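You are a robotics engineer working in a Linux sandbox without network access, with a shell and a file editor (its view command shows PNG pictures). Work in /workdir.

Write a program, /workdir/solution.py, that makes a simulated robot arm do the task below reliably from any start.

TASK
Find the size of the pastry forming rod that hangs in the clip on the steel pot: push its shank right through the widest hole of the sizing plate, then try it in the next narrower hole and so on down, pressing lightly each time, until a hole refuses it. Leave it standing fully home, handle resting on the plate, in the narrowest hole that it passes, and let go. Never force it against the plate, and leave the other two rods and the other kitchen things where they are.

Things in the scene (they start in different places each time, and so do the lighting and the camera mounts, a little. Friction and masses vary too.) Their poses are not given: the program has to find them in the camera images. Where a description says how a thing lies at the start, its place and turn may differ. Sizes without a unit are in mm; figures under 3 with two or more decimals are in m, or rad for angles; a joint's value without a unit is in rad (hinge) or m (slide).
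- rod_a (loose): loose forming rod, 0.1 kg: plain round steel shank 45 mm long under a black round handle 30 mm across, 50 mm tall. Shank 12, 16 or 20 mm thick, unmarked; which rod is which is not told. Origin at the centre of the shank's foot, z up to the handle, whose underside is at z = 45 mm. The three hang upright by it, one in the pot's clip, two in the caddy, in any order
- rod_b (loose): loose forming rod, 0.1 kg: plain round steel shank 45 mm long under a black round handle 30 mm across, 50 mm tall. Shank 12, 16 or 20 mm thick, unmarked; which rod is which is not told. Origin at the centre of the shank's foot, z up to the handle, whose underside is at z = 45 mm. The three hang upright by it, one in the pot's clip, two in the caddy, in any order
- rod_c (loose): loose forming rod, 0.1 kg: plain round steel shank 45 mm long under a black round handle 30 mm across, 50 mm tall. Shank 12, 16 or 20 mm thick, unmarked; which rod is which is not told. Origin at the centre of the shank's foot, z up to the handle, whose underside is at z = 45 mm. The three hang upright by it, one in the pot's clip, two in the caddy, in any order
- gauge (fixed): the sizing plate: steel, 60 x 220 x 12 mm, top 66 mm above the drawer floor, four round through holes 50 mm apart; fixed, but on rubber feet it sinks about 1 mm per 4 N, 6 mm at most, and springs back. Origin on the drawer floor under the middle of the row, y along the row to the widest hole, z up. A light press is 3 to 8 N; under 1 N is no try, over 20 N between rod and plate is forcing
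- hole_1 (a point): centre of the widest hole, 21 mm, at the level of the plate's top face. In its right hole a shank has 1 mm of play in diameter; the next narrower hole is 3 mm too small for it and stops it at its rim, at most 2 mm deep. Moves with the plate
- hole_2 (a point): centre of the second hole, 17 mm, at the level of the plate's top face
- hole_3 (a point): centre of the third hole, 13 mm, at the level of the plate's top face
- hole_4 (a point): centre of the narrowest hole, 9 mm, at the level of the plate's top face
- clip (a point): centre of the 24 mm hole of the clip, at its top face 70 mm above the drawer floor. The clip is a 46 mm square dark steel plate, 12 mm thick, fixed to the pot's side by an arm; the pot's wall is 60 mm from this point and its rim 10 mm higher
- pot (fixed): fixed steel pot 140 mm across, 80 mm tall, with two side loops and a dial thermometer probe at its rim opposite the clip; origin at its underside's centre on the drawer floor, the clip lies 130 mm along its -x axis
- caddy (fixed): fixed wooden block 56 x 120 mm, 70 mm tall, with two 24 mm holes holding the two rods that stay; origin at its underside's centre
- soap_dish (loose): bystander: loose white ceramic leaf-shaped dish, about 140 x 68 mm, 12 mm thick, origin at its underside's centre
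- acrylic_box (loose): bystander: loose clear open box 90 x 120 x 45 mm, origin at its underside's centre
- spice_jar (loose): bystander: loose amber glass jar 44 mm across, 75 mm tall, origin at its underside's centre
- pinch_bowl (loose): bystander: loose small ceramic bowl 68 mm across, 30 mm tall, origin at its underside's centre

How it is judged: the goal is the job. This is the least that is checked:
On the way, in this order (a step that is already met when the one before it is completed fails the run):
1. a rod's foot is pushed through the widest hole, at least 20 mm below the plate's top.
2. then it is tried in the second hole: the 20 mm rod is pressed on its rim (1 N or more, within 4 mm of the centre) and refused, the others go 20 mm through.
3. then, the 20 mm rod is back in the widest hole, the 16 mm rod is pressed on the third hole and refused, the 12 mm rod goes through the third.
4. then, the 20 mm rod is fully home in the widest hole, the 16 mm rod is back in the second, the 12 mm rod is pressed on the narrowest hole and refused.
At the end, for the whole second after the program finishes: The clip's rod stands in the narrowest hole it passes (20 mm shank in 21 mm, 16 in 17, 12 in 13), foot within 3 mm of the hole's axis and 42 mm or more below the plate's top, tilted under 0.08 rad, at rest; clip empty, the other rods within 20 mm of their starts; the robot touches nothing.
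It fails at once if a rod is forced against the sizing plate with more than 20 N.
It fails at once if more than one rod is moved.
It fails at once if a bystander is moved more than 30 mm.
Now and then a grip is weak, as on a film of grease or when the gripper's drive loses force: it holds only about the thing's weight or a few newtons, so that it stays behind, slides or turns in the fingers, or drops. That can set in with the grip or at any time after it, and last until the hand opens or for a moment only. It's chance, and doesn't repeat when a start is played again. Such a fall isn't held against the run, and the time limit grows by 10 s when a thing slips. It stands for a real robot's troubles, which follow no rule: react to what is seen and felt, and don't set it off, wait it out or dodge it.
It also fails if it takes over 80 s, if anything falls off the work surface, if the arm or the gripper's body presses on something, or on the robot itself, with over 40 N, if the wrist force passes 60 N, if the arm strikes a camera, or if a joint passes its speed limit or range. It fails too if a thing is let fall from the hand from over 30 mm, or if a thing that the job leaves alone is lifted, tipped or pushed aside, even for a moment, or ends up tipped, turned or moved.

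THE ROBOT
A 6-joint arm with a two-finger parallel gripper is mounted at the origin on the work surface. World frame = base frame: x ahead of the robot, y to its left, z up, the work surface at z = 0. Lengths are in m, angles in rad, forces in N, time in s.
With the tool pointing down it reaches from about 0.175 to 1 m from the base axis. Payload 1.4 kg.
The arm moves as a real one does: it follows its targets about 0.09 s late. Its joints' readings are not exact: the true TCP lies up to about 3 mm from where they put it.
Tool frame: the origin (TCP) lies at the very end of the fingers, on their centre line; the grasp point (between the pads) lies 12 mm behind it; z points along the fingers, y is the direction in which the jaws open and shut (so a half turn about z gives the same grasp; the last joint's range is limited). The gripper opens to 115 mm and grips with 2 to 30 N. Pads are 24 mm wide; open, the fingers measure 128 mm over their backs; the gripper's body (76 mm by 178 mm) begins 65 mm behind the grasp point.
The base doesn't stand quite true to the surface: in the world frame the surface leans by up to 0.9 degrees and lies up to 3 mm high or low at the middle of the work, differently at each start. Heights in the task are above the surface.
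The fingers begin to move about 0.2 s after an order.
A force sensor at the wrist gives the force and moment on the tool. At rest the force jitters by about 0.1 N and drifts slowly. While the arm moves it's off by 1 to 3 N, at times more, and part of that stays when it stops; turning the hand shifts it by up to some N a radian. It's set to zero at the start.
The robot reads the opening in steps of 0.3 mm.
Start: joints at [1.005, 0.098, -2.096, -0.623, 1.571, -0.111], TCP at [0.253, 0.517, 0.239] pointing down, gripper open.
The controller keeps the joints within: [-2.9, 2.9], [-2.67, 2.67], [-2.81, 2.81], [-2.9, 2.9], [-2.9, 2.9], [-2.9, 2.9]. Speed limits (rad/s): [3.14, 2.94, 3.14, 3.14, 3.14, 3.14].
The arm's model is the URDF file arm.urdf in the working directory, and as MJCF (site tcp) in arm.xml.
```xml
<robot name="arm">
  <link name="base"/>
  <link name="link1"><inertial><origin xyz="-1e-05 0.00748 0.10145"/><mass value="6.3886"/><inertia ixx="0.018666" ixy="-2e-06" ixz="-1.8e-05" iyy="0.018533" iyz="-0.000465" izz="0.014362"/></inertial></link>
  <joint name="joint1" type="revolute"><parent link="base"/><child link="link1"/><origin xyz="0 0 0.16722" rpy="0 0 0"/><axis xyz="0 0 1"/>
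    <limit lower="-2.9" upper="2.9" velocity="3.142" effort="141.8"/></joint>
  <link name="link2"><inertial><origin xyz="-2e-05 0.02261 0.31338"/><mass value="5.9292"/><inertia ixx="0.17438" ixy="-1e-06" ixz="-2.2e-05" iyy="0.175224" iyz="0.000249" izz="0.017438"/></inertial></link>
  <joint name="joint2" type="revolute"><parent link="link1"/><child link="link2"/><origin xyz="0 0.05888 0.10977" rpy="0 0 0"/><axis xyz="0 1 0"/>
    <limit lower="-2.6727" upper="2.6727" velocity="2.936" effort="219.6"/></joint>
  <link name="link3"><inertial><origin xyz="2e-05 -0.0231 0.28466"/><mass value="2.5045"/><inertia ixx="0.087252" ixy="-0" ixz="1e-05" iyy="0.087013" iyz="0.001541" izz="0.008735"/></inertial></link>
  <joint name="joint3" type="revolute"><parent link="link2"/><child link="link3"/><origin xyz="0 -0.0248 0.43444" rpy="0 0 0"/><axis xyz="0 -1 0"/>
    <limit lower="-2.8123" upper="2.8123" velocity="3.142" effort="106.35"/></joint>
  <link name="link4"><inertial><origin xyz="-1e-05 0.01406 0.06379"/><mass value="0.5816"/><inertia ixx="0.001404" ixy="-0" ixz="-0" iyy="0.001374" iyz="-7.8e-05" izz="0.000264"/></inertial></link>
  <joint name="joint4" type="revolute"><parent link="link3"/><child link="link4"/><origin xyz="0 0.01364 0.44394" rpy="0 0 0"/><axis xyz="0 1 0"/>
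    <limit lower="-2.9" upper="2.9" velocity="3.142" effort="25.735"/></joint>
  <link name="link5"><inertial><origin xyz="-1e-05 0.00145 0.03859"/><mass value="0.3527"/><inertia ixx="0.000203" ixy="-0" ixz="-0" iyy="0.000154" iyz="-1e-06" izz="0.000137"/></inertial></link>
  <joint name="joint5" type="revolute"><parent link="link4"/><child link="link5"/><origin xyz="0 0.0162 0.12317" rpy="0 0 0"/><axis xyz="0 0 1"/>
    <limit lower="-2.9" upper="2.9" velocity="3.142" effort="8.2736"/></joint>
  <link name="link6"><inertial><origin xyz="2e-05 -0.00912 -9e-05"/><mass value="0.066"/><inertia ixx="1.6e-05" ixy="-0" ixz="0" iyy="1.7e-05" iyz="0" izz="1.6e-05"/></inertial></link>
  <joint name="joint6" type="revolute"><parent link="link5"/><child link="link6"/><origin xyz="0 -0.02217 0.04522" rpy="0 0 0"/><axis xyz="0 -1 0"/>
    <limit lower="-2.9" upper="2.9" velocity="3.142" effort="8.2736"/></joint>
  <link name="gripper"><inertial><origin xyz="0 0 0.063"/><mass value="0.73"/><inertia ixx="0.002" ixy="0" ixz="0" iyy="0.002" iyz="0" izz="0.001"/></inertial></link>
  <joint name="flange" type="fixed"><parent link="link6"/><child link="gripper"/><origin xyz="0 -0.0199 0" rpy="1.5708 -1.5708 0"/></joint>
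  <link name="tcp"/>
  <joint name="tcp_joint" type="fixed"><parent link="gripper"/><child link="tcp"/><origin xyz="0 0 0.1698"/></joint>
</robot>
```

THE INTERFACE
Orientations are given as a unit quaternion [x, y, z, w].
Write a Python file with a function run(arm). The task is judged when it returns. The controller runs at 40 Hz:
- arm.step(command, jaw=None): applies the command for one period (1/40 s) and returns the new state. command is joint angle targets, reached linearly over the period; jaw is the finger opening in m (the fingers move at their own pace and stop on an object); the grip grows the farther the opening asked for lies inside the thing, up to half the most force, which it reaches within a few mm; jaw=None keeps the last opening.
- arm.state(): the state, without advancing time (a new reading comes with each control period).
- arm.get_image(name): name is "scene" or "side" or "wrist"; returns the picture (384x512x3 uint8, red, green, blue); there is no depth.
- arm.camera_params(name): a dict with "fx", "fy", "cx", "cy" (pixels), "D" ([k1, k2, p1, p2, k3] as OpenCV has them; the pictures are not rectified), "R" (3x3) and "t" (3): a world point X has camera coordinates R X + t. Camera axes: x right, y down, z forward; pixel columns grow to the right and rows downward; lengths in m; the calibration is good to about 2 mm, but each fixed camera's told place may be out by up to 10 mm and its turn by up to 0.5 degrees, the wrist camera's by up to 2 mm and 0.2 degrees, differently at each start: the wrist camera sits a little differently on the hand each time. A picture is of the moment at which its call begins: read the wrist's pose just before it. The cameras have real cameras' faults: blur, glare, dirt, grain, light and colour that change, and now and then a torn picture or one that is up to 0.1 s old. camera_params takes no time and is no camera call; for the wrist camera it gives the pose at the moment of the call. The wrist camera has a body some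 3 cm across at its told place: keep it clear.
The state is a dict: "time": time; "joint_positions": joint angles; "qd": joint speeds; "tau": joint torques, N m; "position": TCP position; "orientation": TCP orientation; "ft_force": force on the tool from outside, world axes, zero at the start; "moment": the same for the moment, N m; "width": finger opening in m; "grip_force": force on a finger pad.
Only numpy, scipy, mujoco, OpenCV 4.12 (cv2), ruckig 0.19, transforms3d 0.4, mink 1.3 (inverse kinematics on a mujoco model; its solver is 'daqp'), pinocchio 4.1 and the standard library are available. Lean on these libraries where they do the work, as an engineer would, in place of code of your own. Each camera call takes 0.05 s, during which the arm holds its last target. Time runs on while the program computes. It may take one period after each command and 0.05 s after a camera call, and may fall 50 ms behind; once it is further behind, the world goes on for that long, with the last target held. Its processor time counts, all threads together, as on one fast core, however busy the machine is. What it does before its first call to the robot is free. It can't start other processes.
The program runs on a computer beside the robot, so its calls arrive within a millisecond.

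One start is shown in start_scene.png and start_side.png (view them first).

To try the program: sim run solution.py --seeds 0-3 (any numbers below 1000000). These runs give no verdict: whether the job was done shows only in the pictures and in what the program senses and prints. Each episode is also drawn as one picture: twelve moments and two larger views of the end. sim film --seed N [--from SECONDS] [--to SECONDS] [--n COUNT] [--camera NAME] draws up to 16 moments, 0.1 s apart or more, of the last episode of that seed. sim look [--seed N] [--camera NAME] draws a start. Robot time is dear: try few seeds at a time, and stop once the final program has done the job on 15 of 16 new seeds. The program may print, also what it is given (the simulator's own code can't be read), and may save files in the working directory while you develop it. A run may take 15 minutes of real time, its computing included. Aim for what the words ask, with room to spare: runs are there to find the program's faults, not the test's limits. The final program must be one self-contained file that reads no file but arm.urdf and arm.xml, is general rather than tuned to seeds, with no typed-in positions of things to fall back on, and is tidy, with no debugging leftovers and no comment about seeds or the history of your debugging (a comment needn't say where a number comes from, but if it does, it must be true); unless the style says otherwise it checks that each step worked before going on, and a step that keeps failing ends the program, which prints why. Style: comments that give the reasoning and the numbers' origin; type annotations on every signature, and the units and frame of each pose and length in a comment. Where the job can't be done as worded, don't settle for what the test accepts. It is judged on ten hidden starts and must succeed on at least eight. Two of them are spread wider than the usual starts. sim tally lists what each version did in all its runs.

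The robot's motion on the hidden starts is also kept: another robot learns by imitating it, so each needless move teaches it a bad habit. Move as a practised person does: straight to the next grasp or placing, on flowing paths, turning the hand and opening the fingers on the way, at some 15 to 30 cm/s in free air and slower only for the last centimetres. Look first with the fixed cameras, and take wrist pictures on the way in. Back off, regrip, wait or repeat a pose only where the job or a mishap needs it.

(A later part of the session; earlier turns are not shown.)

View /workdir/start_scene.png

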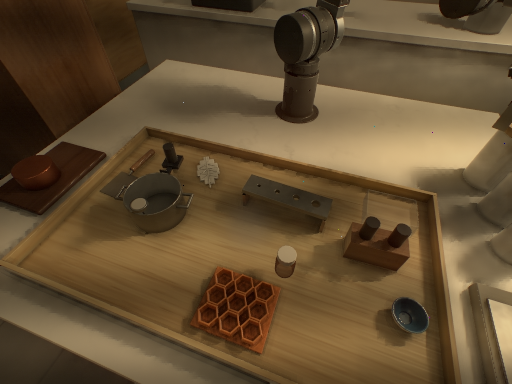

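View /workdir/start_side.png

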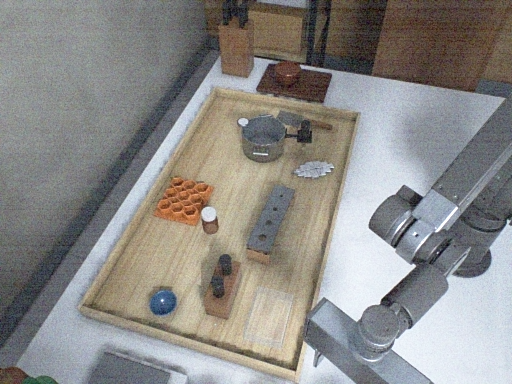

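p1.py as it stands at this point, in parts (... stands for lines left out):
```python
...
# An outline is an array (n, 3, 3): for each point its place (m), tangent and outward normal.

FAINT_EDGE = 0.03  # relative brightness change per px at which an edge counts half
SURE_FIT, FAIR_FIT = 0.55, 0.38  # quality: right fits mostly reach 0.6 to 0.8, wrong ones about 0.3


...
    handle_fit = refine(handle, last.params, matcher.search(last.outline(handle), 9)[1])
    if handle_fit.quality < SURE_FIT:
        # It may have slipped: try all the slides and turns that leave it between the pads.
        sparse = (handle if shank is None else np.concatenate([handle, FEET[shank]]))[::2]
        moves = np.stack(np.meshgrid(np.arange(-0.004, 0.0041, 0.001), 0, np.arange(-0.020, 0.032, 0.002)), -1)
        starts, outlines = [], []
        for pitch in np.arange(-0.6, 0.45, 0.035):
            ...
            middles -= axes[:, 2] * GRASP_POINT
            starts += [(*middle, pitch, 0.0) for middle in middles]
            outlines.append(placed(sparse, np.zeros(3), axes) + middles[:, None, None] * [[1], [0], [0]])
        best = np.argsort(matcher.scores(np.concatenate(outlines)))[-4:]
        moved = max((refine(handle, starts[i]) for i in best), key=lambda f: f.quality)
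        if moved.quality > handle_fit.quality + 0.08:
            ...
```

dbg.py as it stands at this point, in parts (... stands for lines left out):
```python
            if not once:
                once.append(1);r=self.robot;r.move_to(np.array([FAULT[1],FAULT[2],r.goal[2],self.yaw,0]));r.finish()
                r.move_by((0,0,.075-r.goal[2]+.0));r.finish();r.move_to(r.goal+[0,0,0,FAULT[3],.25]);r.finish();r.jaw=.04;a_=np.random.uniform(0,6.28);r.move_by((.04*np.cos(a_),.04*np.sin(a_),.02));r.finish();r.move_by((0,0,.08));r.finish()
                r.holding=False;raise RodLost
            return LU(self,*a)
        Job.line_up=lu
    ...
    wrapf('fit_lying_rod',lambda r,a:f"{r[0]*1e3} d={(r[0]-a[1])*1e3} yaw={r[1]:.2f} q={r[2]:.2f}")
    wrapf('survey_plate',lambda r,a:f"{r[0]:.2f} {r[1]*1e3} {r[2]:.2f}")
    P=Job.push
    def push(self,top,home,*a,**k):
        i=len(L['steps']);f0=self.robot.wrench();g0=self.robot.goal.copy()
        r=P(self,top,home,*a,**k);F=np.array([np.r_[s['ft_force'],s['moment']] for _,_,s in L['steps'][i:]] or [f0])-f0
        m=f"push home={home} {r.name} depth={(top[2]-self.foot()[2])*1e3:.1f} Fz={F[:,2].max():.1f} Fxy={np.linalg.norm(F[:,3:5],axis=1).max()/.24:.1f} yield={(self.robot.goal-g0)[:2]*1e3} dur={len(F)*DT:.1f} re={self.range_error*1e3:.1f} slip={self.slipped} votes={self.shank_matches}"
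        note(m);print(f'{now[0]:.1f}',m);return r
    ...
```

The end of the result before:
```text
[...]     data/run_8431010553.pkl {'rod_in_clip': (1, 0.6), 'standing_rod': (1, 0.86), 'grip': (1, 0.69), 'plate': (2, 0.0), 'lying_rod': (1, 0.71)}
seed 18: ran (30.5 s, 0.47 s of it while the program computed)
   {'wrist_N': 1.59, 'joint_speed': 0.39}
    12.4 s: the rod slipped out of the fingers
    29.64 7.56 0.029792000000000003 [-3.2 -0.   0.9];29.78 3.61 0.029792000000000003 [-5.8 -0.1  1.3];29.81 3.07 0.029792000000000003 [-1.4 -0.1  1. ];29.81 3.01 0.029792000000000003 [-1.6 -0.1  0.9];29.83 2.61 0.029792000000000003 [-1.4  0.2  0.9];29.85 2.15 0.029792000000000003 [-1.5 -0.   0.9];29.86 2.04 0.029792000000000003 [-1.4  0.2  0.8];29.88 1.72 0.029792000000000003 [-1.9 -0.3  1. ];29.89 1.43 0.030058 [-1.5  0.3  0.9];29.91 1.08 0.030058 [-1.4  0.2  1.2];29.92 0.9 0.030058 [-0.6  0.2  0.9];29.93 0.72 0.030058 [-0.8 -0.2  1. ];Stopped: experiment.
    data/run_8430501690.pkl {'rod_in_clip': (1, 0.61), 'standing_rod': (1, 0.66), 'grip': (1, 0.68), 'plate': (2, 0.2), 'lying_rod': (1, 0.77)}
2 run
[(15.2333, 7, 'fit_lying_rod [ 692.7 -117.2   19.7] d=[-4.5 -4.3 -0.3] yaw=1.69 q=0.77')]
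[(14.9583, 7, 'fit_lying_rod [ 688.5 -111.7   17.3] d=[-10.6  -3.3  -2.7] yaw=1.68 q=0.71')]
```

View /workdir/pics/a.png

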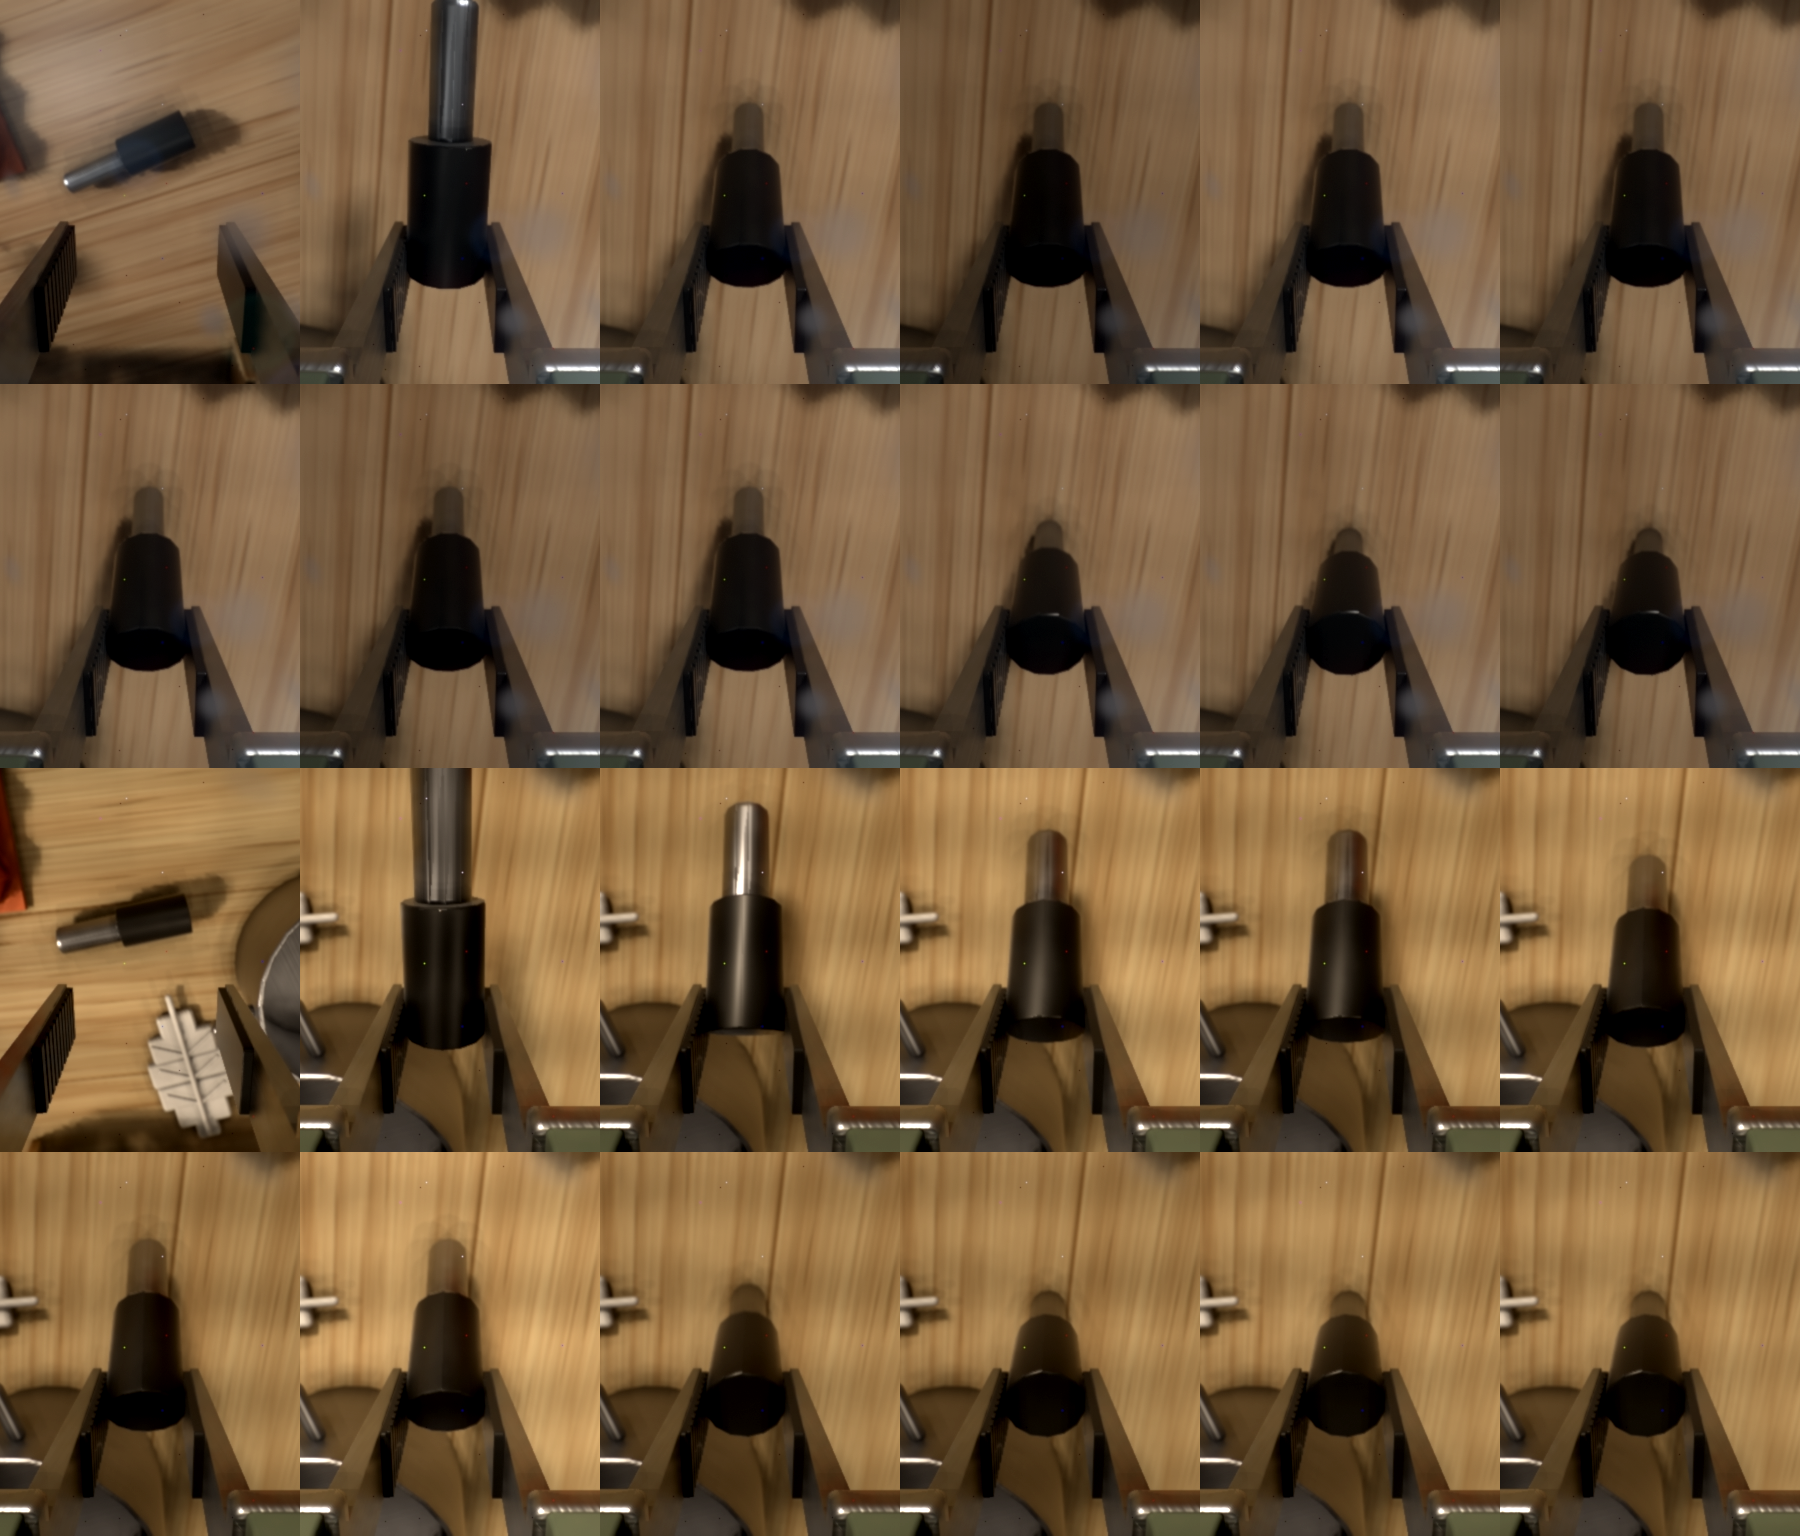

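```bash
cd /workdir; python3 - <<'E'
s=open('p1.py').read()
a=s.index("        moves = np.stack(np.meshgrid");b=s.index("        best = np.argsort(matcher.scores")
s=s[:a]+'''        pivot = last.point((GRASP_POINT - last.params[2]) / np.cos(last.pitch))
        moves = np.stack(np.meshgrid(np.arange(-0.006, 0.0061, 0.0012), 0, np.arange(-0.030, 0.020, 0.002)), -1)
        starts, outlines = [], []
        for pitch in np.arange(-0.8, 0.45, 0.035):
            axes = turn(0, pitch)
            middles = pivot + moves.reshape(-1, 3) @ axes.T
            starts += [(*middle, pitch, 0.0) for middle in middles]
            outlines.append(placed(sparse, np.zeros(3), axes) + middles[:, None, None] * [[1], [0], [0]])
'''+s[b:]
s=s.replace("np.concatenate([handle, FEET[shank]]))[::2]","np.concatenate([handle, FEET[shank]]))[::3]").replace("np.concatenate(outlines)))[-4:]","np.concatenate(outlines)))[-6:]")
open('p1.py','w').write(s)

s=open('p2.py').read()
a=s.index("# -------------------------------------------------------------------------------- the job")
s=s[:a]
s=s.replace('''                self.brake(2)
                raise Snagged''','''                self.brake(2)
                self.nudge(self.state["position"] - self.pose[:3])  # take the load off
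                raise Snagged''')
s=s.replace('''        self.model = mujoco.MjModel.from_xml_path("arm.xml")
        self.kinematics = mink.Configuration(self.model)
''','''        model = mujoco.MjModel.from_xml_path("arm.xml")
        self.kinematics = mink.Configuration(model)
''').replace("ConfigurationLimit(self.model","ConfigurationLimit(model")
a=s.index("    def solve(");b=s.index("    def _command")
s=s[:a]+'''    def _joints_for(self, pose: Array) -> Array:
        """Joint angles (rad) for a hand pose close to the last one."""
        axes = mink.SO3.from_matrix(turn(*pose[3:]) * (1, -1, -1))
        self.task.set_target(mink.SE3.from_rotation_and_translation(axes, pose[:3]))
        for _ in range(2):
            velocity = mink.solve_ik(self.kinematics, [self.task], DT, "daqp", damping=1e-6, limits=self.limits)
            self.kinematics.integrate_inplace(velocity, DT)
        if np.linalg.norm(self.task.compute_error(self.kinematics)) > 0.02:
            raise Failure("the arm cannot reach the pose it needs")
        return self.kinematics.q

'''+s[b:]
s=s.replace('''        if self.solve(self.kinematics, self.pose + lead) > 0.02:
            raise Failure("the arm cannot reach the pose it needs")
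        self.state = self.arm.step(self.kinematics.q, self.jaw)''','''        self.state = self.arm.step(self._joints_for(self.pose + lead), self.jaw)''')
s=s.replace('''    def _command(self, rate: float) -> None:
''','''    def _command(self, rate: float) -> None:
        """Sends one period's targets, the strokes running at a share of their speed."""
''')
s=s.replace('''    def settle(self)''','''    def wait(self, seconds: float) -> None:
        for _ in range(round(seconds / DT)):
            self.tick()

    def settle(self)''')
s+='''# -------------------------------------------------------------------------------- the job

GRIP_HEIGHT = 0.016  # m of handle left below the fingertips, so that they stay off the plate
LOOK_HEIGHT = HANDLE_LENGTH + 0.035  # m, TCP above a handle's underside while looking for it
ABOVE_ALL = FLOOR + 0.145  # m; the tallest things, the caddy's handles, end 120 mm above the floor
CARRY_GAP, HOP_GAP, HOVER_GAP = 0.030, 0.018, 0.011  # m under the foot
THROUGH_DEPTH = 0.028  # m; through the 12 mm plate and well past the 20 mm that are asked for
TOUCH_FORCE, LIGHT_PRESS, PRESS_FORCE = 1.3, 3.0, 5.0  # N; a light press is 3 to 8
# Plate and arm together yield 1 mm per 3 N and the arm lags 0.09 s: this speed adds 3.5 N to a touch.
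TOUCH_SPEED = 0.013  # m/s
PRESS_GAIN, YIELD_GAIN = 0.0025, 0.0009  # m/s per N, downwards and sideways; low enough for that lag
# Tries at a hole that looks wide enough, world x, y, m. The chamfers catch about 1.5 mm, and the
# second try has the benefit of the first one's touch.
SEARCH_OFFSETS = ((0, 0), (0, 0), (-0.002, 0), (0.002, 0), (0, 0.002), (0, -0.002))
# Measured by touch for each shank: how much nearer to the camera the foot is than it looks, m.
USUAL_RANGE_ERROR = (-0.0012, 0.0009, 0.0002)
SLIP_SLIDE, SLIP_TURN = 0.003, 0.06  # m, rad; smaller changes of the grip may be the fit's noise
PAD_HALF_WIDTH, FINGER_THICKNESS = 0.012, 0.007  # m
PINCH_LENGTH = 0.016  # m of a lying handle between the pads; short, so that the rod can swing down
# Measured: the grip (N) under which such a rod swings but still hangs on, and the grip per jaw travel (N/m).
SWING_GRIP, GRIP_STIFFNESS = 1.2, 20000.0
MAX_WRIST_TURN = 2.75  # rad; the last joint's range is 2.9
MAX_MISHAPS = 6


class Push(Enum):
    """How a push into a hole ended."""
    IN = auto()  # as deep as was asked
    PRESSED = auto()  # stopped by the rim, under a light press
    SLID = auto()  # stopped by the rim, but the grip gave way under less than a light press


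class Job:
    """The task's steps, and what is known of the things. Places are in the world frame, m."""

    def __init__(self, robot: Robot) -> None:
        self.robot = robot
        self.passed = -1  # index of the narrowest hole passed so far
        self.refused = False  # whether the next one has refused the rod
        self.mishaps = 0
        self.grip = Grip(np.zeros(5))
        self.slipped = False  # whether the rod has moved in the fingers since they closed
        self.shank_matches = np.zeros(len(SHANK_DIAMETERS))  # summed over the pictures
        self.sight_line = UP  # unit vector from the foot to the wrist camera, hand frame
        self.range_error = 0.0  # m along that line, found by touch; glare changes the handle's apparent size
        self.plate_seen = False  # by the wrist camera
        self.survey()
        self.socket = self.clip  # centre of the rim of the hole that the rod is, or was last, at
        self.in_socket = True  # rather than on its rim

    def run(self) -> None:
        """Works down the row until a hole refuses the rod, then leaves it in the last one passed."""
        self.fetch_from_clip()
        while True:
            try:
                if not self.robot.holding:
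                    self.recover()
                if not self.refused:
                    self.try_next_hole()
                    continue
                self.enter(self.passed, home=True)
                if self.let_go():
                    break
                self.note_mishap("the rod was let go but is not seen standing home")
            except Snagged:
                self.note_mishap("the rod caught on something")
            except RodLost:
                self.note_mishap("the rod slipped out of the fingers")
        print(f"The shank is {SHANK_DIAMETERS[self.passed] * 1000:.0f} mm; "
              f"the rod stands in the {HOLE_DIAMETERS[self.passed] * 1000:.0f} mm hole.")

    def note_mishap(self, what: str) -> None:
        print(f"{self.robot.state['time']:.1f} s: {what}")
        self.mishaps += 1
        if self.mishaps > MAX_MISHAPS:
            raise Failure(f"too many mishaps; the last: {what}")

    # ---- seeing

    def survey(self) -> None:
        """Finds the plate and the clip's rod with the fixed cameras."""
        for _ in range(3):
            views = [self.robot.look(name) for name in ("scene", "side")]
            plate_score, centre, yaw = survey_plate(views)
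            pot_score, _, pot_cells = survey_pot(views)
            handles = [survey_handles(view) for view in views]
            by_the_pot = [np.where(abs(distance_from(cell) - CLIP_TO_POT) < 0.020, h, h.min())
                          for h, cell in zip(handles, pot_cells)]
            rod_score, rod, rod_cells = joint_peak(views, by_the_pot)
            if plate_score > 0.35 and pot_score > 0.2 and rod_score > 0.8:  # about 40 % of the usual scores
                break
        else:
            raise Failure("the fixed cameras do not show the plate, the pot and its rod")
        self.first_views = views
        self.plate = Plate(np.array([*centre, FLOOR + PLATE_TOP, yaw, 0.0, 0.0]))
        self.clip = np.array([*rod, FLOOR + CLIP_TOP])
        # Whatever else looks half as much like a handle is given a wide berth (x, y of each cell).
        own = np.mean([h[cell] for h, cell in zip(handles, rod_cells)])
        others = (np.mean(handles, 0) > 0.5 * own) & (distance_from(rod_cells[0]) > 0.07)
        self.other_handles = np.stack([GRID_X[others], GRID_Y[others]], 1)
        # One yaw serves the whole job: jaws along the row, so that the camera sees the
        # neighbouring holes beside the fingers, and the camera on the side away from the base.
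        outwards = np.arctan2(centre[1], centre[0])
        self.yaw = outwards + wrap(yaw - outwards, np.pi)

    @property
    def shank(self) -> int:
        """Index of the shank size that the pictures suggest; only the holes decide."""
        return int(self.shank_matches.argmax())

    def looks_too_thick(self, hole: int) -> bool:
        """Whether the pictures clearly show a shank that cannot pass an untried hole."""
        thick, thin = self.shank_matches[:hole], self.shank_matches[hole:]
        return hole > max(self.passed, 0) and thick.max() > 1.15 * thin.max(initial=0.0)

    def see_grip(self, judge_shank: bool = False) -> tuple[EdgeMatcher, float]:
        """Measures the rod in the hand; returns the rest of the picture and the slide upwards, m."""
        for _ in range(6):
            view = self.robot.look("wrist")
            edges, hand_view = view.edges(), view.in_frame(*self.robot.hand())
            grip, quality, matches = fit_grip(EdgeMatcher(hand_view, edges), self.grip,
                                              self.shank if self.shank_matches.any() else None)
            if quality >= FAIR_FIT:
                break
            self.robot.wait(0.1)
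        else:
            raise Failure("the wrist camera does not find the rod in the hand")
        slide = float(grip.params[2] - self.grip.params[2])
        if abs(slide) > SLIP_SLIDE or abs(grip.pitch - self.grip.pitch) > SLIP_TURN:
            self.slipped = True
        self.grip = grip
        sight = hand_view.centre - grip.point(FOOT_Z)
        self.sight_line = sight / np.linalg.norm(sight)
        if judge_shank:
            self.shank_matches += matches
        return EdgeMatcher(view, edges, hidden_by_hand(hand_view, grip)), slide

    def see_rod_and_plate(self) -> None:
        """Measures the held rod and the plate in one picture."""
        for attempt in range(4):
            # The foot stands out best against the two wide holes.
            matcher, _ = self.see_grip(judge_shank=self.passed < 1)
            plate, quality = fit_plate(matcher, self.plate, wide=not self.plate_seen or attempt > 0)
            if not self.plate_seen:  # confirm at which end the widest hole is
                plate, quality = max((plate, quality), fit_plate(matcher, plate.reversed(), wide=False),
                                     key=lambda fit: fit[1])
            if quality >= FAIR_FIT:
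                self.plate, self.plate_seen = plate, True
                return
            self.robot.settle()
        if not self.plate_seen:  # otherwise the earlier measurement is good enough for a guarded push
            raise Failure("the wrist camera does not find the plate")

    def see_standing_rod(self, base: Array, reach: int) -> Array | None:
        """Centre of the handle's underside if a rod stands within `reach` px of `base`."""
        for _ in range(2):
            view = self.robot.look("wrist")
            found, quality = fit_standing_rod(EdgeMatcher(view, view.edges()), base, reach)
            if quality >= CLEAR_FIT:
                return found
            self.robot.tick()
        return None

    # ---- geometry

    def foot_in_hand(self) -> Array:
        """The held rod's foot in the hand frame."""
        return self.grip.point(FOOT_Z) + (USUAL_RANGE_ERROR[self.shank] + self.range_error) * self.sight_line

    def foot(self) -> Array:
        """Where the foot is now."""
        origin, axes = self.robot.hand()
        return origin + axes @ self.foot_in_hand()

    def foot_at(self, pose: Array) -> Array:
        """Where the foot is with the hand at a pose."""
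        return pose[:3] + turn(*pose[3:]) @ self.foot_in_hand()

    def pose_for_foot(self, place: Array) -> Array:
        """The hand pose that puts the foot at a place; it tilts if the rod has turned in the fingers."""
        pitch = self.robot.goal[4]
        if abs(pitch + self.grip.pitch) > SLIP_TURN:
            pitch = -self.grip.pitch
        return np.array([*(place - turn(self.yaw, pitch) @ self.foot_in_hand()), self.yaw, pitch])

    def pose_over(self, base: Array, height: float) -> Array:
        """The hand pose with the fingertips either side of a standing rod, `height` m above `base`."""
        # The camera's mount makes the middle of the jaws appear off the hand's axis.
        off_centre = turn(self.yaw)[:, 1] * self.grip.params[1]
        return np.array([*(base + UP * height - off_centre), self.yaw, 0.0])

    def travel_height(self, start: Array, end: Array) -> float:
        """Height for the foot on its way to a hole: low, unless a handle stands in the way."""
        if self.plate_seen and self.plate.distance(start) < 0:
            return end[2] + HOP_GAP
        way, handles = (end - start)[:2], self.other_handles - start[:2]
        share = np.clip(handles @ way / (way @ way), 0, 1)
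        if (np.linalg.norm(handles - share[:, None] * way, axis=1) < 0.040).any():
            return ABOVE_ALL
        return max(self.clip[2], end[2]) + CARRY_GAP

    # ---- taking hold and letting go

    def fetch_from_clip(self) -> None:
        robot = self.robot
        robot.jaw = JAW_OPEN
        robot.move_to(self.pose_over(self.clip, LOOK_HEIGHT))
        robot.finish(early=0.1)
        for _ in range(4):
            view = robot.look("wrist")
            base, clip, quality = fit_rod_in_clip(EdgeMatcher(view, view.edges()), self.clip)
            if quality >= FAIR_FIT:
                break
            robot.settle()
        else:
            raise Failure("the wrist camera does not find the rod in the clip")
        self.clip = self.socket = clip
        self.grasp(base)

    def grasp(self, base: Array) -> None:
        """Takes the standing rod whose handle's underside is at `base`, from just above or around it."""
        robot = self.robot
        for _ in range(3):
            target = self.pose_over(base, GRIP_HEIGHT)
            aside = target[:2] - robot.goal[:2]
            robot.move_by((*aside, 0))  # a stroke of its own, which is over before the descent is
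            if np.linalg.norm(aside) > 0.012:
                robot.finish(early=0.25)
            robot.move_to(target, 0.15)
            robot.settle()
            seen = self.see_standing_rod(base, 30)
            if seen is not None:
                base = seen
                robot.move_to(self.pose_over(base, GRIP_HEIGHT))
                robot.finish(early=0.35)  # the fingers take that long to arrive
            if self.close_hand():
                origin, axes = robot.hand()
                x, _, z = axes.T @ (base + UP * HANDLE_LENGTH / 2 - origin)
                self.grip, self.slipped = Grip(np.array([x, self.grip.params[1], z, 0.0, 0.0])), False
                return
            self.open_hand()
        raise Failure("the fingers keep missing the handle")

    def close_hand(self) -> bool:
        """Shuts the fingers; says whether they hold something as thick as the handle."""
        robot = self.robot
        robot.jaw = JAW_SHUT
        robot.wait_until(lambda: robot.state["width"] < 2 * HANDLE_RADIUS + 0.002, 1.2)
        robot.finish()
        robot.wait_until(lambda: robot.state["grip_force"] > 10, 0.2)
        robot.tick()
        robot.holding = abs(robot.state["width"] - 2 * HANDLE_RADIUS) < 0.002
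        return robot.holding

    def open_hand(self) -> None:
        robot = self.robot
        robot.holding, robot.free_moment, robot.jaw = False, None, JAW_OPEN
        if not robot.wait_until(lambda: robot.state["width"] > 2 * HANDLE_RADIUS + 0.010, 1.5):
            raise Failure("the fingers do not open")

    def regrip(self) -> None:
        """Takes a fresh hold of the rod, which is home in its socket or stands on the rim."""
        self.note_mishap("the rod moved in the fingers; taking a fresh hold")
        self.open_hand()
        self.grasp(self.socket if self.in_socket else self.socket + UP * SHANK_LENGTH)

    def let_go(self) -> bool:
        """Leaves the rod in its hole; says whether it is seen standing home from above."""
        self.open_hand()
        self.robot.move_to(self.pose_over(self.socket, LOOK_HEIGHT))
        self.robot.settle()
        seen = self.see_standing_rod(self.socket, 20)
        return seen is not None and bool(np.linalg.norm(seen - self.socket) < 0.006)

    # ---- trying the holes

    def try_next_hole(self) -> None:
        hole = self.passed + 1
        result = self.enter(hole, home=False)
        if result is Push.PRESSED:
            self.refused = True
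            return
        if result is Push.SLID:  # no proper try: stand the rod in the last hole, to press again with a fresh hold
            self.enter(self.passed, home=True)
        elif hole < len(SHANK_DIAMETERS):
            self.passed = hole
            self.shank_matches[:hole] = 0
        else:
            raise Failure("the narrowest hole seemed to pass the rod, which no rod can")
        if self.slipped and self.socket[2] - self.foot()[2] > THROUGH_DEPTH + 0.004:
            self.regrip()

    def enter(self, hole: int, home: bool) -> Push:
        """Takes the rod to a hole and pushes it in. A stop counts only if it cannot be a near miss."""
        for offset in SEARCH_OFFSETS:
            self.lift_clear(hole)
            self.line_up(hole, offset)
            self.socket = self.plate.hole(hole)
            result = self.push(home or self.slipped)  # after a slip it goes home for a fresh hold
            if result is Push.IN or self.looks_too_thick(hole):
                return result
        if hole <= max(self.passed, 0):
            raise Failure(f"the rod does not enter the {HOLE_DIAMETERS[hole] * 1000:.0f} mm hole")
        return result

    def lift_clear(self, hole: int) -> None:
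        """Raises the foot for the way to a hole, and checks that the rod came along."""
        robot = self.robot
        for attempt in range(MAX_MISHAPS):
            start = self.foot_at(robot.goal)
            height = self.travel_height(start, self.plate.hole(hole))
            robot.move_by(UP * max(height - start[2], 0.0), 0.18)
            robot.wait_until(lambda: self.foot()[2] > height - 0.012, 2.0)
            _, slide = self.see_grip(judge_shank=not self.plate_seen)
            if slide > -SLIP_SLIDE:
                return
            # It is sliding out: safer to set it straight back, on the rim only if it goes on sliding.
            if np.linalg.norm((start - self.socket)[:2]) < 0.005 and (self.in_socket or attempt > 0):
                robot.brake(3)
                robot.move_to(self.pose_for_foot(np.array([*start[:2], self.foot_at(robot.goal)[2]])))
                robot.settle()
                self.push(home=True)
                self.regrip()
        raise Failure("the rod keeps sliding when it is lifted")

    def line_up(self, hole: int, offset: Vector) -> None:
        """Brings the foot just above a hole, plus an offset (world x, y, m)."""
        robot = self.robot

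        def above(gap: float) -> Array:
            return self.pose_for_foot(self.plate.hole(hole) + (*offset, gap))

        robot.free_moment = robot.wrench()[3:]
        robot.move_to(above(self.foot_at(robot.goal)[2] - self.plate.hole(hole)[2]))
        if self.plate_seen:
            robot.finish(early=0.3)
        else:
            robot.finish(early=0.15)
            self.see_rod_and_plate()
        for _ in range(3):
            robot.move_to(above(HOVER_GAP), 0.12)
            robot.finish()
            robot.wait_until(lambda: (np.abs(robot.drift()) < (0.0005, 0.0005, 0.0015)).all(), 0.4)
            self.see_rod_and_plate()
            error = above(HOVER_GAP) - robot.goal
            if np.linalg.norm(error[:3]) < 0.003 and abs(error[4]) < 0.01:
                break
        robot.free_moment = None
        robot.move_to(robot.goal + error * (1, 1, 0, 1, 1))  # runs on during the push

    def contact_force(self, rest: Array) -> Array:
        """Force on the foot (world, N), given the sensor's wrench without contact.

        The sideways part comes from the moment, which is far less noisy than the force.
        """
        state = self.robot.state
        up, moment = state["ft_force"][2] - rest[2], state["moment"] - rest[3:]
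        lever = self.robot.hand()[1] @ (self.foot_in_hand() - UP * SENSOR_Z)
        return np.array([(moment[1] + lever[0] * up) / lever[2], (lever[1] * up - moment[0]) / lever[2], up])

    def correct_range(self, touch_depth: float) -> None:
        """Corrects the aim by the apparent depth (m) at which the foot first met the rim.

        A picture fixes the direction to the foot much better than its distance, so a wrong
        height means that the foot is misplaced along the line of sight.
        """
        error = touch_depth - 0.0008  # the feet and the chamfer give about that much before a touch is felt
        if abs(error) > 0.0007:
            before = self.foot_at(self.robot.goal)
            self.range_error = float(np.clip(self.range_error + error, -0.003, 0.003))
            self.robot.move_by((before - self.foot_at(self.robot.goal)) * (1, 1, 0))

    def push(self, home: bool) -> Push:
        """Lowers the rod into its socket, through or fully home, with no more than a light press."""
        robot, rim = self.robot, self.socket[2]
        rest, speed, pressed_for = robot.wrench(), 0.0, 0.0
        touch_depth: float | None = None  # where the present contact began
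        met_rim = self.in_socket = False
        for _ in range(round(8.0 / DT)):
            force = self.contact_force(rest)
            touching = force[2] > TOUCH_FORCE
            if touching and not met_rim and abs(rim - self.foot()[2]) < 0.005:
                met_rim, touch_depth = True, None
                self.correct_range(rim - self.foot()[2])
            depth = rim - self.foot()[2]
            if depth < -0.004 and np.linalg.norm(force) < 0.7:  # follow the sensor's drift
                rest += 0.2 * (np.r_[robot.state["ft_force"], robot.state["moment"]] - rest)

            if self.deep_enough(home, touching):
                if not home and self.see_grip()[1] > SLIP_SLIDE:  # only the hand went down
                    return Push.SLID
                self.in_socket = True
                return Push.IN
            pressed_for = pressed_for + DT if force[2] > LIGHT_PRESS else 0.0
            if pressed_for > 0.24 and force[2] > PRESS_FORCE - 1 and robot.drift()[2] > -0.0003:
                return Push.PRESSED
            if not touching:
                touch_depth = None
            elif touch_depth is None:
                touch_depth = depth
            elif depth - touch_depth > 0.0035:
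                # More give than the rubber feet have: the rod rubs in the hole or slides in the fingers.
                touch_depth = None
                if self.see_grip()[1] > SLIP_SLIDE / 2:
                    self.slipped = True
                    return Push.PRESSED if pressed_for > 0.24 else Push.SLID

            if touching:
                speed = max(PRESS_GAIN * (PRESS_FORCE - force[2]), -0.03)
            else:
                speed = min(descent_speed(rim - self.foot_at(robot.pose)[2], home), speed + 0.3 * DT)
            # Giving way to the sideways force lets the chamfers centre the rod; 0.2 N is noise.
            aside = np.sign(force[:2]) * np.clip(abs(force[:2]) - 0.2, 0, 6) * YIELD_GAIN * (depth > -0.003)
            robot.nudge(np.array([*aside, -speed]) * DT)
            robot.tick()
        raise Failure("a push into a hole neither went in nor came to a stop")

    def deep_enough(self, home: bool, touching: bool) -> bool:
        """Whether a push has taken the shank through the plate or, if asked, the handle onto it."""
        depth, pose = self.socket[2] - self.foot()[2], self.robot.pose
        if not home:
            return depth > THROUGH_DEPTH - 0.002
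        # If the rod has slid far up, the fingers arrive first and it settles when they open.
        fingers_low = pose[2] - PAD_HALF_WIDTH * abs(np.sin(pose[4])) < self.socket[2] + 0.003
        return fingers_low or depth > SHANK_LENGTH + (-0.004 if touching else 0.004)

    # ---- getting back a rod that has left the fingers

    def recover(self) -> None:
        """Takes the rod again, wherever it has come to rest."""
        robot = self.robot
        robot.jaw = JAW_OPEN
        lost = robot.pose[:3].copy()
        socket = min([self.clip, *map(self.plate.hole, range(len(HOLE_Y)))],
                     key=lambda place: np.linalg.norm((place - lost)[:2]))
        robot.move_by(UP * max(socket[2] + LOOK_HEIGHT - lost[2], 0.020))
        if np.linalg.norm((socket - lost)[:2]) < 0.015:
            robot.move_to(self.pose_over(socket, robot.goal[2] - socket[2]))
            robot.settle()
            for base in (socket, socket + UP * SHANK_LENGTH):  # home in the hole, or standing on its rim
                seen = self.see_standing_rod(base, 24)
                if seen is not None:
                    self.socket, self.in_socket = socket, base is socket
                    self.grasp(seen)
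                    return
        robot.move_to(np.array([*lost[:2], FLOOR + 0.24, self.yaw, 0.0]))  # out of the fixed cameras' way
        for _ in range(2):
            robot.settle()
            views = [robot.look(name) for name in ("scene", "side")]
            vantage = robot.goal.copy()
            if any(self.pick_up_at(guess) for guess in survey_fallen_rod(self.first_views, views, lost)[:2]):
                return
            robot.move_to(vantage)  # it may still have been rolling
        raise Failure("the rod fell and cannot be found")

    def pick_up_at(self, guess: Array) -> bool:
        """Looks for the fallen rod where its handle's middle is thought to be, and takes it if it is there."""
        robot = self.robot
        if (np.linalg.norm(self.other_handles - guess[:2], axis=1) < 0.020).any():
            return False
        # The camera nearly overhead, where the fingers hide nothing.
        robot.move_to(np.array([*(guess - 0.020 * turn(self.yaw)[:, 0])[:2], ABOVE_ALL, self.yaw, 0.0]))
        robot.settle()
        view = robot.look("wrist")
        matcher = EdgeMatcher(view, view.edges())
        plate, quality = fit_plate(matcher, self.plate, wide=True)
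        if quality >= SURE_FIT:
            self.plate = plate
        floor = self.plate.params[2] - PLATE_TOP
        for surface in (floor, floor + PLATE_TOP) if self.plate.distance(guess) < 0.020 else (floor,):
            middle, yaw, quality = fit_lying_rod(matcher, np.array([*guess[:2], surface + HANDLE_RADIUS]), self.shank)
            if quality >= CLEAR_FIT:
                self.pinch_lying_rod(middle, yaw)
                self.swing_upright()
                return True
        base, quality = fit_standing_rod(matcher, np.array([*guess[:2], floor + SHANK_LENGTH]), 70)
        if quality >= SURE_FIT:
            self.grasp(base)
        return robot.holding

    def pinch_lying_rod(self, middle: Array, yaw: float) -> None:
        """Grips the end of the lying handle, with the foot (at `yaw` from `middle`) on the camera's side."""
        robot = self.robot
        arm_yaw = robot.state["joint_positions"][0]
        yaw = arm_yaw + wrap(yaw - arm_yaw)
        beyond = abs(yaw - arm_yaw) - MAX_WRIST_TURN
        if beyond > 0:  # the foot points at the base, where the last joint cannot follow: turn the rod first
            way = np.sign(yaw - arm_yaw)
            self.grip_from_above(middle, yaw - way * np.pi)
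            robot.move_to(robot.goal + (0, 0, 0.001, -way * (beyond + 0.05), 0))
            robot.settle()
            self.open_hand()
            robot.move_by(UP * (ABOVE_ALL - robot.goal[2]))
            robot.finish(early=0.3)
            yaw -= way * (beyond + 0.05)
        self.grip_from_above(middle - turn(yaw)[:, 0] * (HANDLE_LENGTH / 2 + PAD_HALF_WIDTH - PINCH_LENGTH), yaw)

    def grip_from_above(self, place: Array, yaw: float) -> None:
        """Closes the fingers on a lying handle at a place on its axis, feeling for things in the way."""
        robot, slack = self.robot, 0.007
        robot.jaw = 2 * (HANDLE_RADIUS + slack)
        if place[2] < self.plate.params[2]:  # use the slack beside the handle to keep a finger off the plate
            axes, back = turn(yaw), HANDLE_RADIUS + slack + FINGER_THICKNESS
            corners = [axes @ (x, y, 0) for x in (-PAD_HALF_WIDTH, PAD_HALF_WIDTH) for y in (-back, back)]
            place = max((place + axes[:, 1] * slack * share for share in (0, 0.4, -0.4, 0.8, -0.8)),
                        key=lambda p: min(0.003, *(self.plate.distance(p + corner) for corner in corners)))
        robot.move_to(np.array([*place[:2], robot.goal[2], yaw, 0.0]))
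        robot.settle()
        rest = robot.wrench()
        robot.move_by(UP * (place[2] - 0.009 - robot.goal[2]), 0.04)  # the tips end 6 mm off the surface
        while robot.strokes:
            robot.tick()
            if robot.state["ft_force"][2] - rest[2] > 4:
                robot.brake(1)
                robot.nudge(UP * (robot.state["position"][2] + 0.002 - robot.pose[2]))
        robot.settle()
        if robot.pose[2] > place[2] - 0.002:
            raise Failure("the rod fell where the hand cannot get at it")
        if not self.close_hand():
            raise Failure("the fingers missed the fallen rod")

    def swing_upright(self) -> None:
        """Lifts the pinched end and eases the grip, so that the rod's weight swings its foot down.

        The foot ends just above the surface. The hand's tilt makes up for the rest of the angle.
        """
        robot = self.robot
        robot.move_by(UP * 0.075, 0.15)
        robot.jaw = robot.state["width"] - 0.0004
        robot.settle()
        for _ in range(10):
            if robot.state["grip_force"] < SWING_GRIP + 0.15:
                break
            robot.jaw += 0.8 * (robot.state["grip_force"] - SWING_GRIP) / GRIP_STIFFNESS
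            robot.wait(0.35)  # the fingers' delay
        robot.wait(0.3)
        if not self.close_hand():
            raise RodLost
        # It now hangs roughly like this (hand frame, m and rad); the picture gives the exact pose.
        self.grip, self.slipped = Grip(np.array([0.012, self.grip.params[1], -0.008, -0.4, 0.0])), True
        self.see_grip()


def descent_speed(depth: float, home: bool) -> float:
    """Speed (m/s) with the foot `depth` m below a rim: slow where the foot or the handle can meet the plate."""
    past_the_rim = np.interp(depth, (-0.009, -0.003, 0.006, 0.013), (0.04, TOUCH_SPEED, TOUCH_SPEED, 0.06))
    left = max((SHANK_LENGTH - 0.004 if home else THROUGH_DEPTH) - depth, 0.0)
    return float(min(past_the_rim, np.sqrt(TOUCH_SPEED ** 2 + 2 * 0.2 * left)))  # braking at 0.2 m/s2


def run(arm: Any) -> None:
    """Does the job, or prints why it could not be done."""
    try:
        Job(Robot(arm)).run()
    except Failure as failure:
        print(f"Stopped: {failure}.")
'''
open('p2.py','w').write(s)
s=open('p1.py').read()
s=s.replace("SURE_FIT, FAIR_FIT = 0.55, 0.38  # quality: right fits mostly reach 0.6 to 0.8, wrong ones about 0.3","# A fit's quality: right ones mostly reach 0.6 to 0.85, wrong ones 0.2 to 0.4.\nSURE_FIT, CLEAR_FIT, FAIR_FIT = 0.55, 0.48, 0.38")
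open('p1.py','w').write(s)
s=open('dbg.py').read()
s=s.replace("def push(self,top,home,*a,**k):","def push(self,home):\n        top=self.socket").replace("r=P(self,top,home,*a,**k)","r=P(self,home)")
s=s.replace("r.holding=False;raise RodLost","r.holding=False;r.free_moment=None;raise RodLost")
open('dbg.py','w').write(s)
E
sh fault.sh 17,19 "('lay',0.68,-0.03,-1.3)"; sh fault.sh 18 "('lay',0.66,-0.08,0)"
```

```text
seed 17: ran (40.77 s, 0.34 s of it while the program computed)
   {'wrist_N': 6.03, 'joint_speed': 0.4}
    12.2 s: the rod slipped out of the fingers
    30.5 push home=True IN depth=43.8 Fz=2.9 Fxy=0.3 yield=[0. 0.] dur=2.2 re=0.0 slip=True
    30.5 s: the rod moved in the fingers; taking a fresh hold
    34.5 push home=False PRESSED depth=1.5 Fz=6.2 Fxy=1.0 yield=[-0.1  0. ] dur=1.0 re=0.0 slip=False
    38.2 push home=True IN depth=44.5 Fz=2.6 Fxy=0.4 yield=[0. 0.] dur=2.2 re=0.0 slip=False
    The shank is 20 mm; the rod stands in the 21 mm hole.
    data/run_8778630254.pkl {'rod_in_clip': (1, 0.61), 'standing_rod': (3, 0.83), 'grip': (9, 0.66), 'plate': (8, 0.0), 'lying_rod': (1, 0.85)}
seed 19: ran (43.51 s, 0.63 s of it while the program computed)
   {'wrist_N': 5.03, 'joint_speed': 0.49}
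    12.2 s: the rod slipped out of the fingers
    29.9 push home=True IN depth=44.2 Fz=1.7 Fxy=0.3 yield=[0. 0.] dur=2.2 re=0.0 slip=True
    29.9 s: the rod moved in the fingers; taking a fresh hold
    34.6 push home=False IN depth=26.9 Fz=0.8 Fxy=0.4 yield=[-0.  0.] dur=1.6 re=0.0 slip=False
    37.3 push home=False PRESSED depth=2.0 Fz=6.3 Fxy=1.2 yield=[-0.2 -0. ] dur=1.0 re=0.0 slip=False
    40.9 push home=True IN depth=45.4 Fz=1.9 Fxy=0.4 yield=[-0.  0.] dur=2.3 re=0.0 slip=False
    The shank is 16 mm; the rod stands in the 17 mm hole.
    data/run_8789455623.pkl {'rod_in_clip': (1, 0.68), 'standing_rod': (3, 0.86), 'grip': (12, 0.56), 'plate': (9, 0.26), 'lying_rod': (1, 0.71)}
2 run
seed 18: ran (50.14 s, 0.44 s of it while the program computed)
   {'wrist_N': 5.5, 'joint_speed': 0.42}
    11.5 s: the rod slipped out of the fingers
    36.8 push home=True IN depth=45.2 Fz=2.6 Fxy=0.9 yield=[0. 0.] dur=2.2 re=0.0 slip=True
    36.8 s: the rod moved in the fingers; taking a fresh hold
    41.5 push home=False IN depth=24.9 Fz=0.4 Fxy=0.3 yield=[-0.  0.] dur=1.6 re=0.0 slip=False
    44.0 push home=False PRESSED depth=2.0 Fz=6.3 Fxy=1.3 yield=[ 0.  -0.1] dur=1.0 re=-0.8 slip=False
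    47.6 push home=True IN depth=45.5 Fz=2.6 Fxy=0.6 yield=[-0.  0.] dur=2.3 re=-0.8 slip=False
    The shank is 16 mm; the rod stands in the 17 mm hole.
    data/run_8947210500.pkl {'rod_in_clip': (2, 0.26), 'standing_rod': (3, 0.6), 'grip': (12, 0.63), 'plate': (9, 0.0), 'lying_rod': (1, 0.61)}
1 run
```

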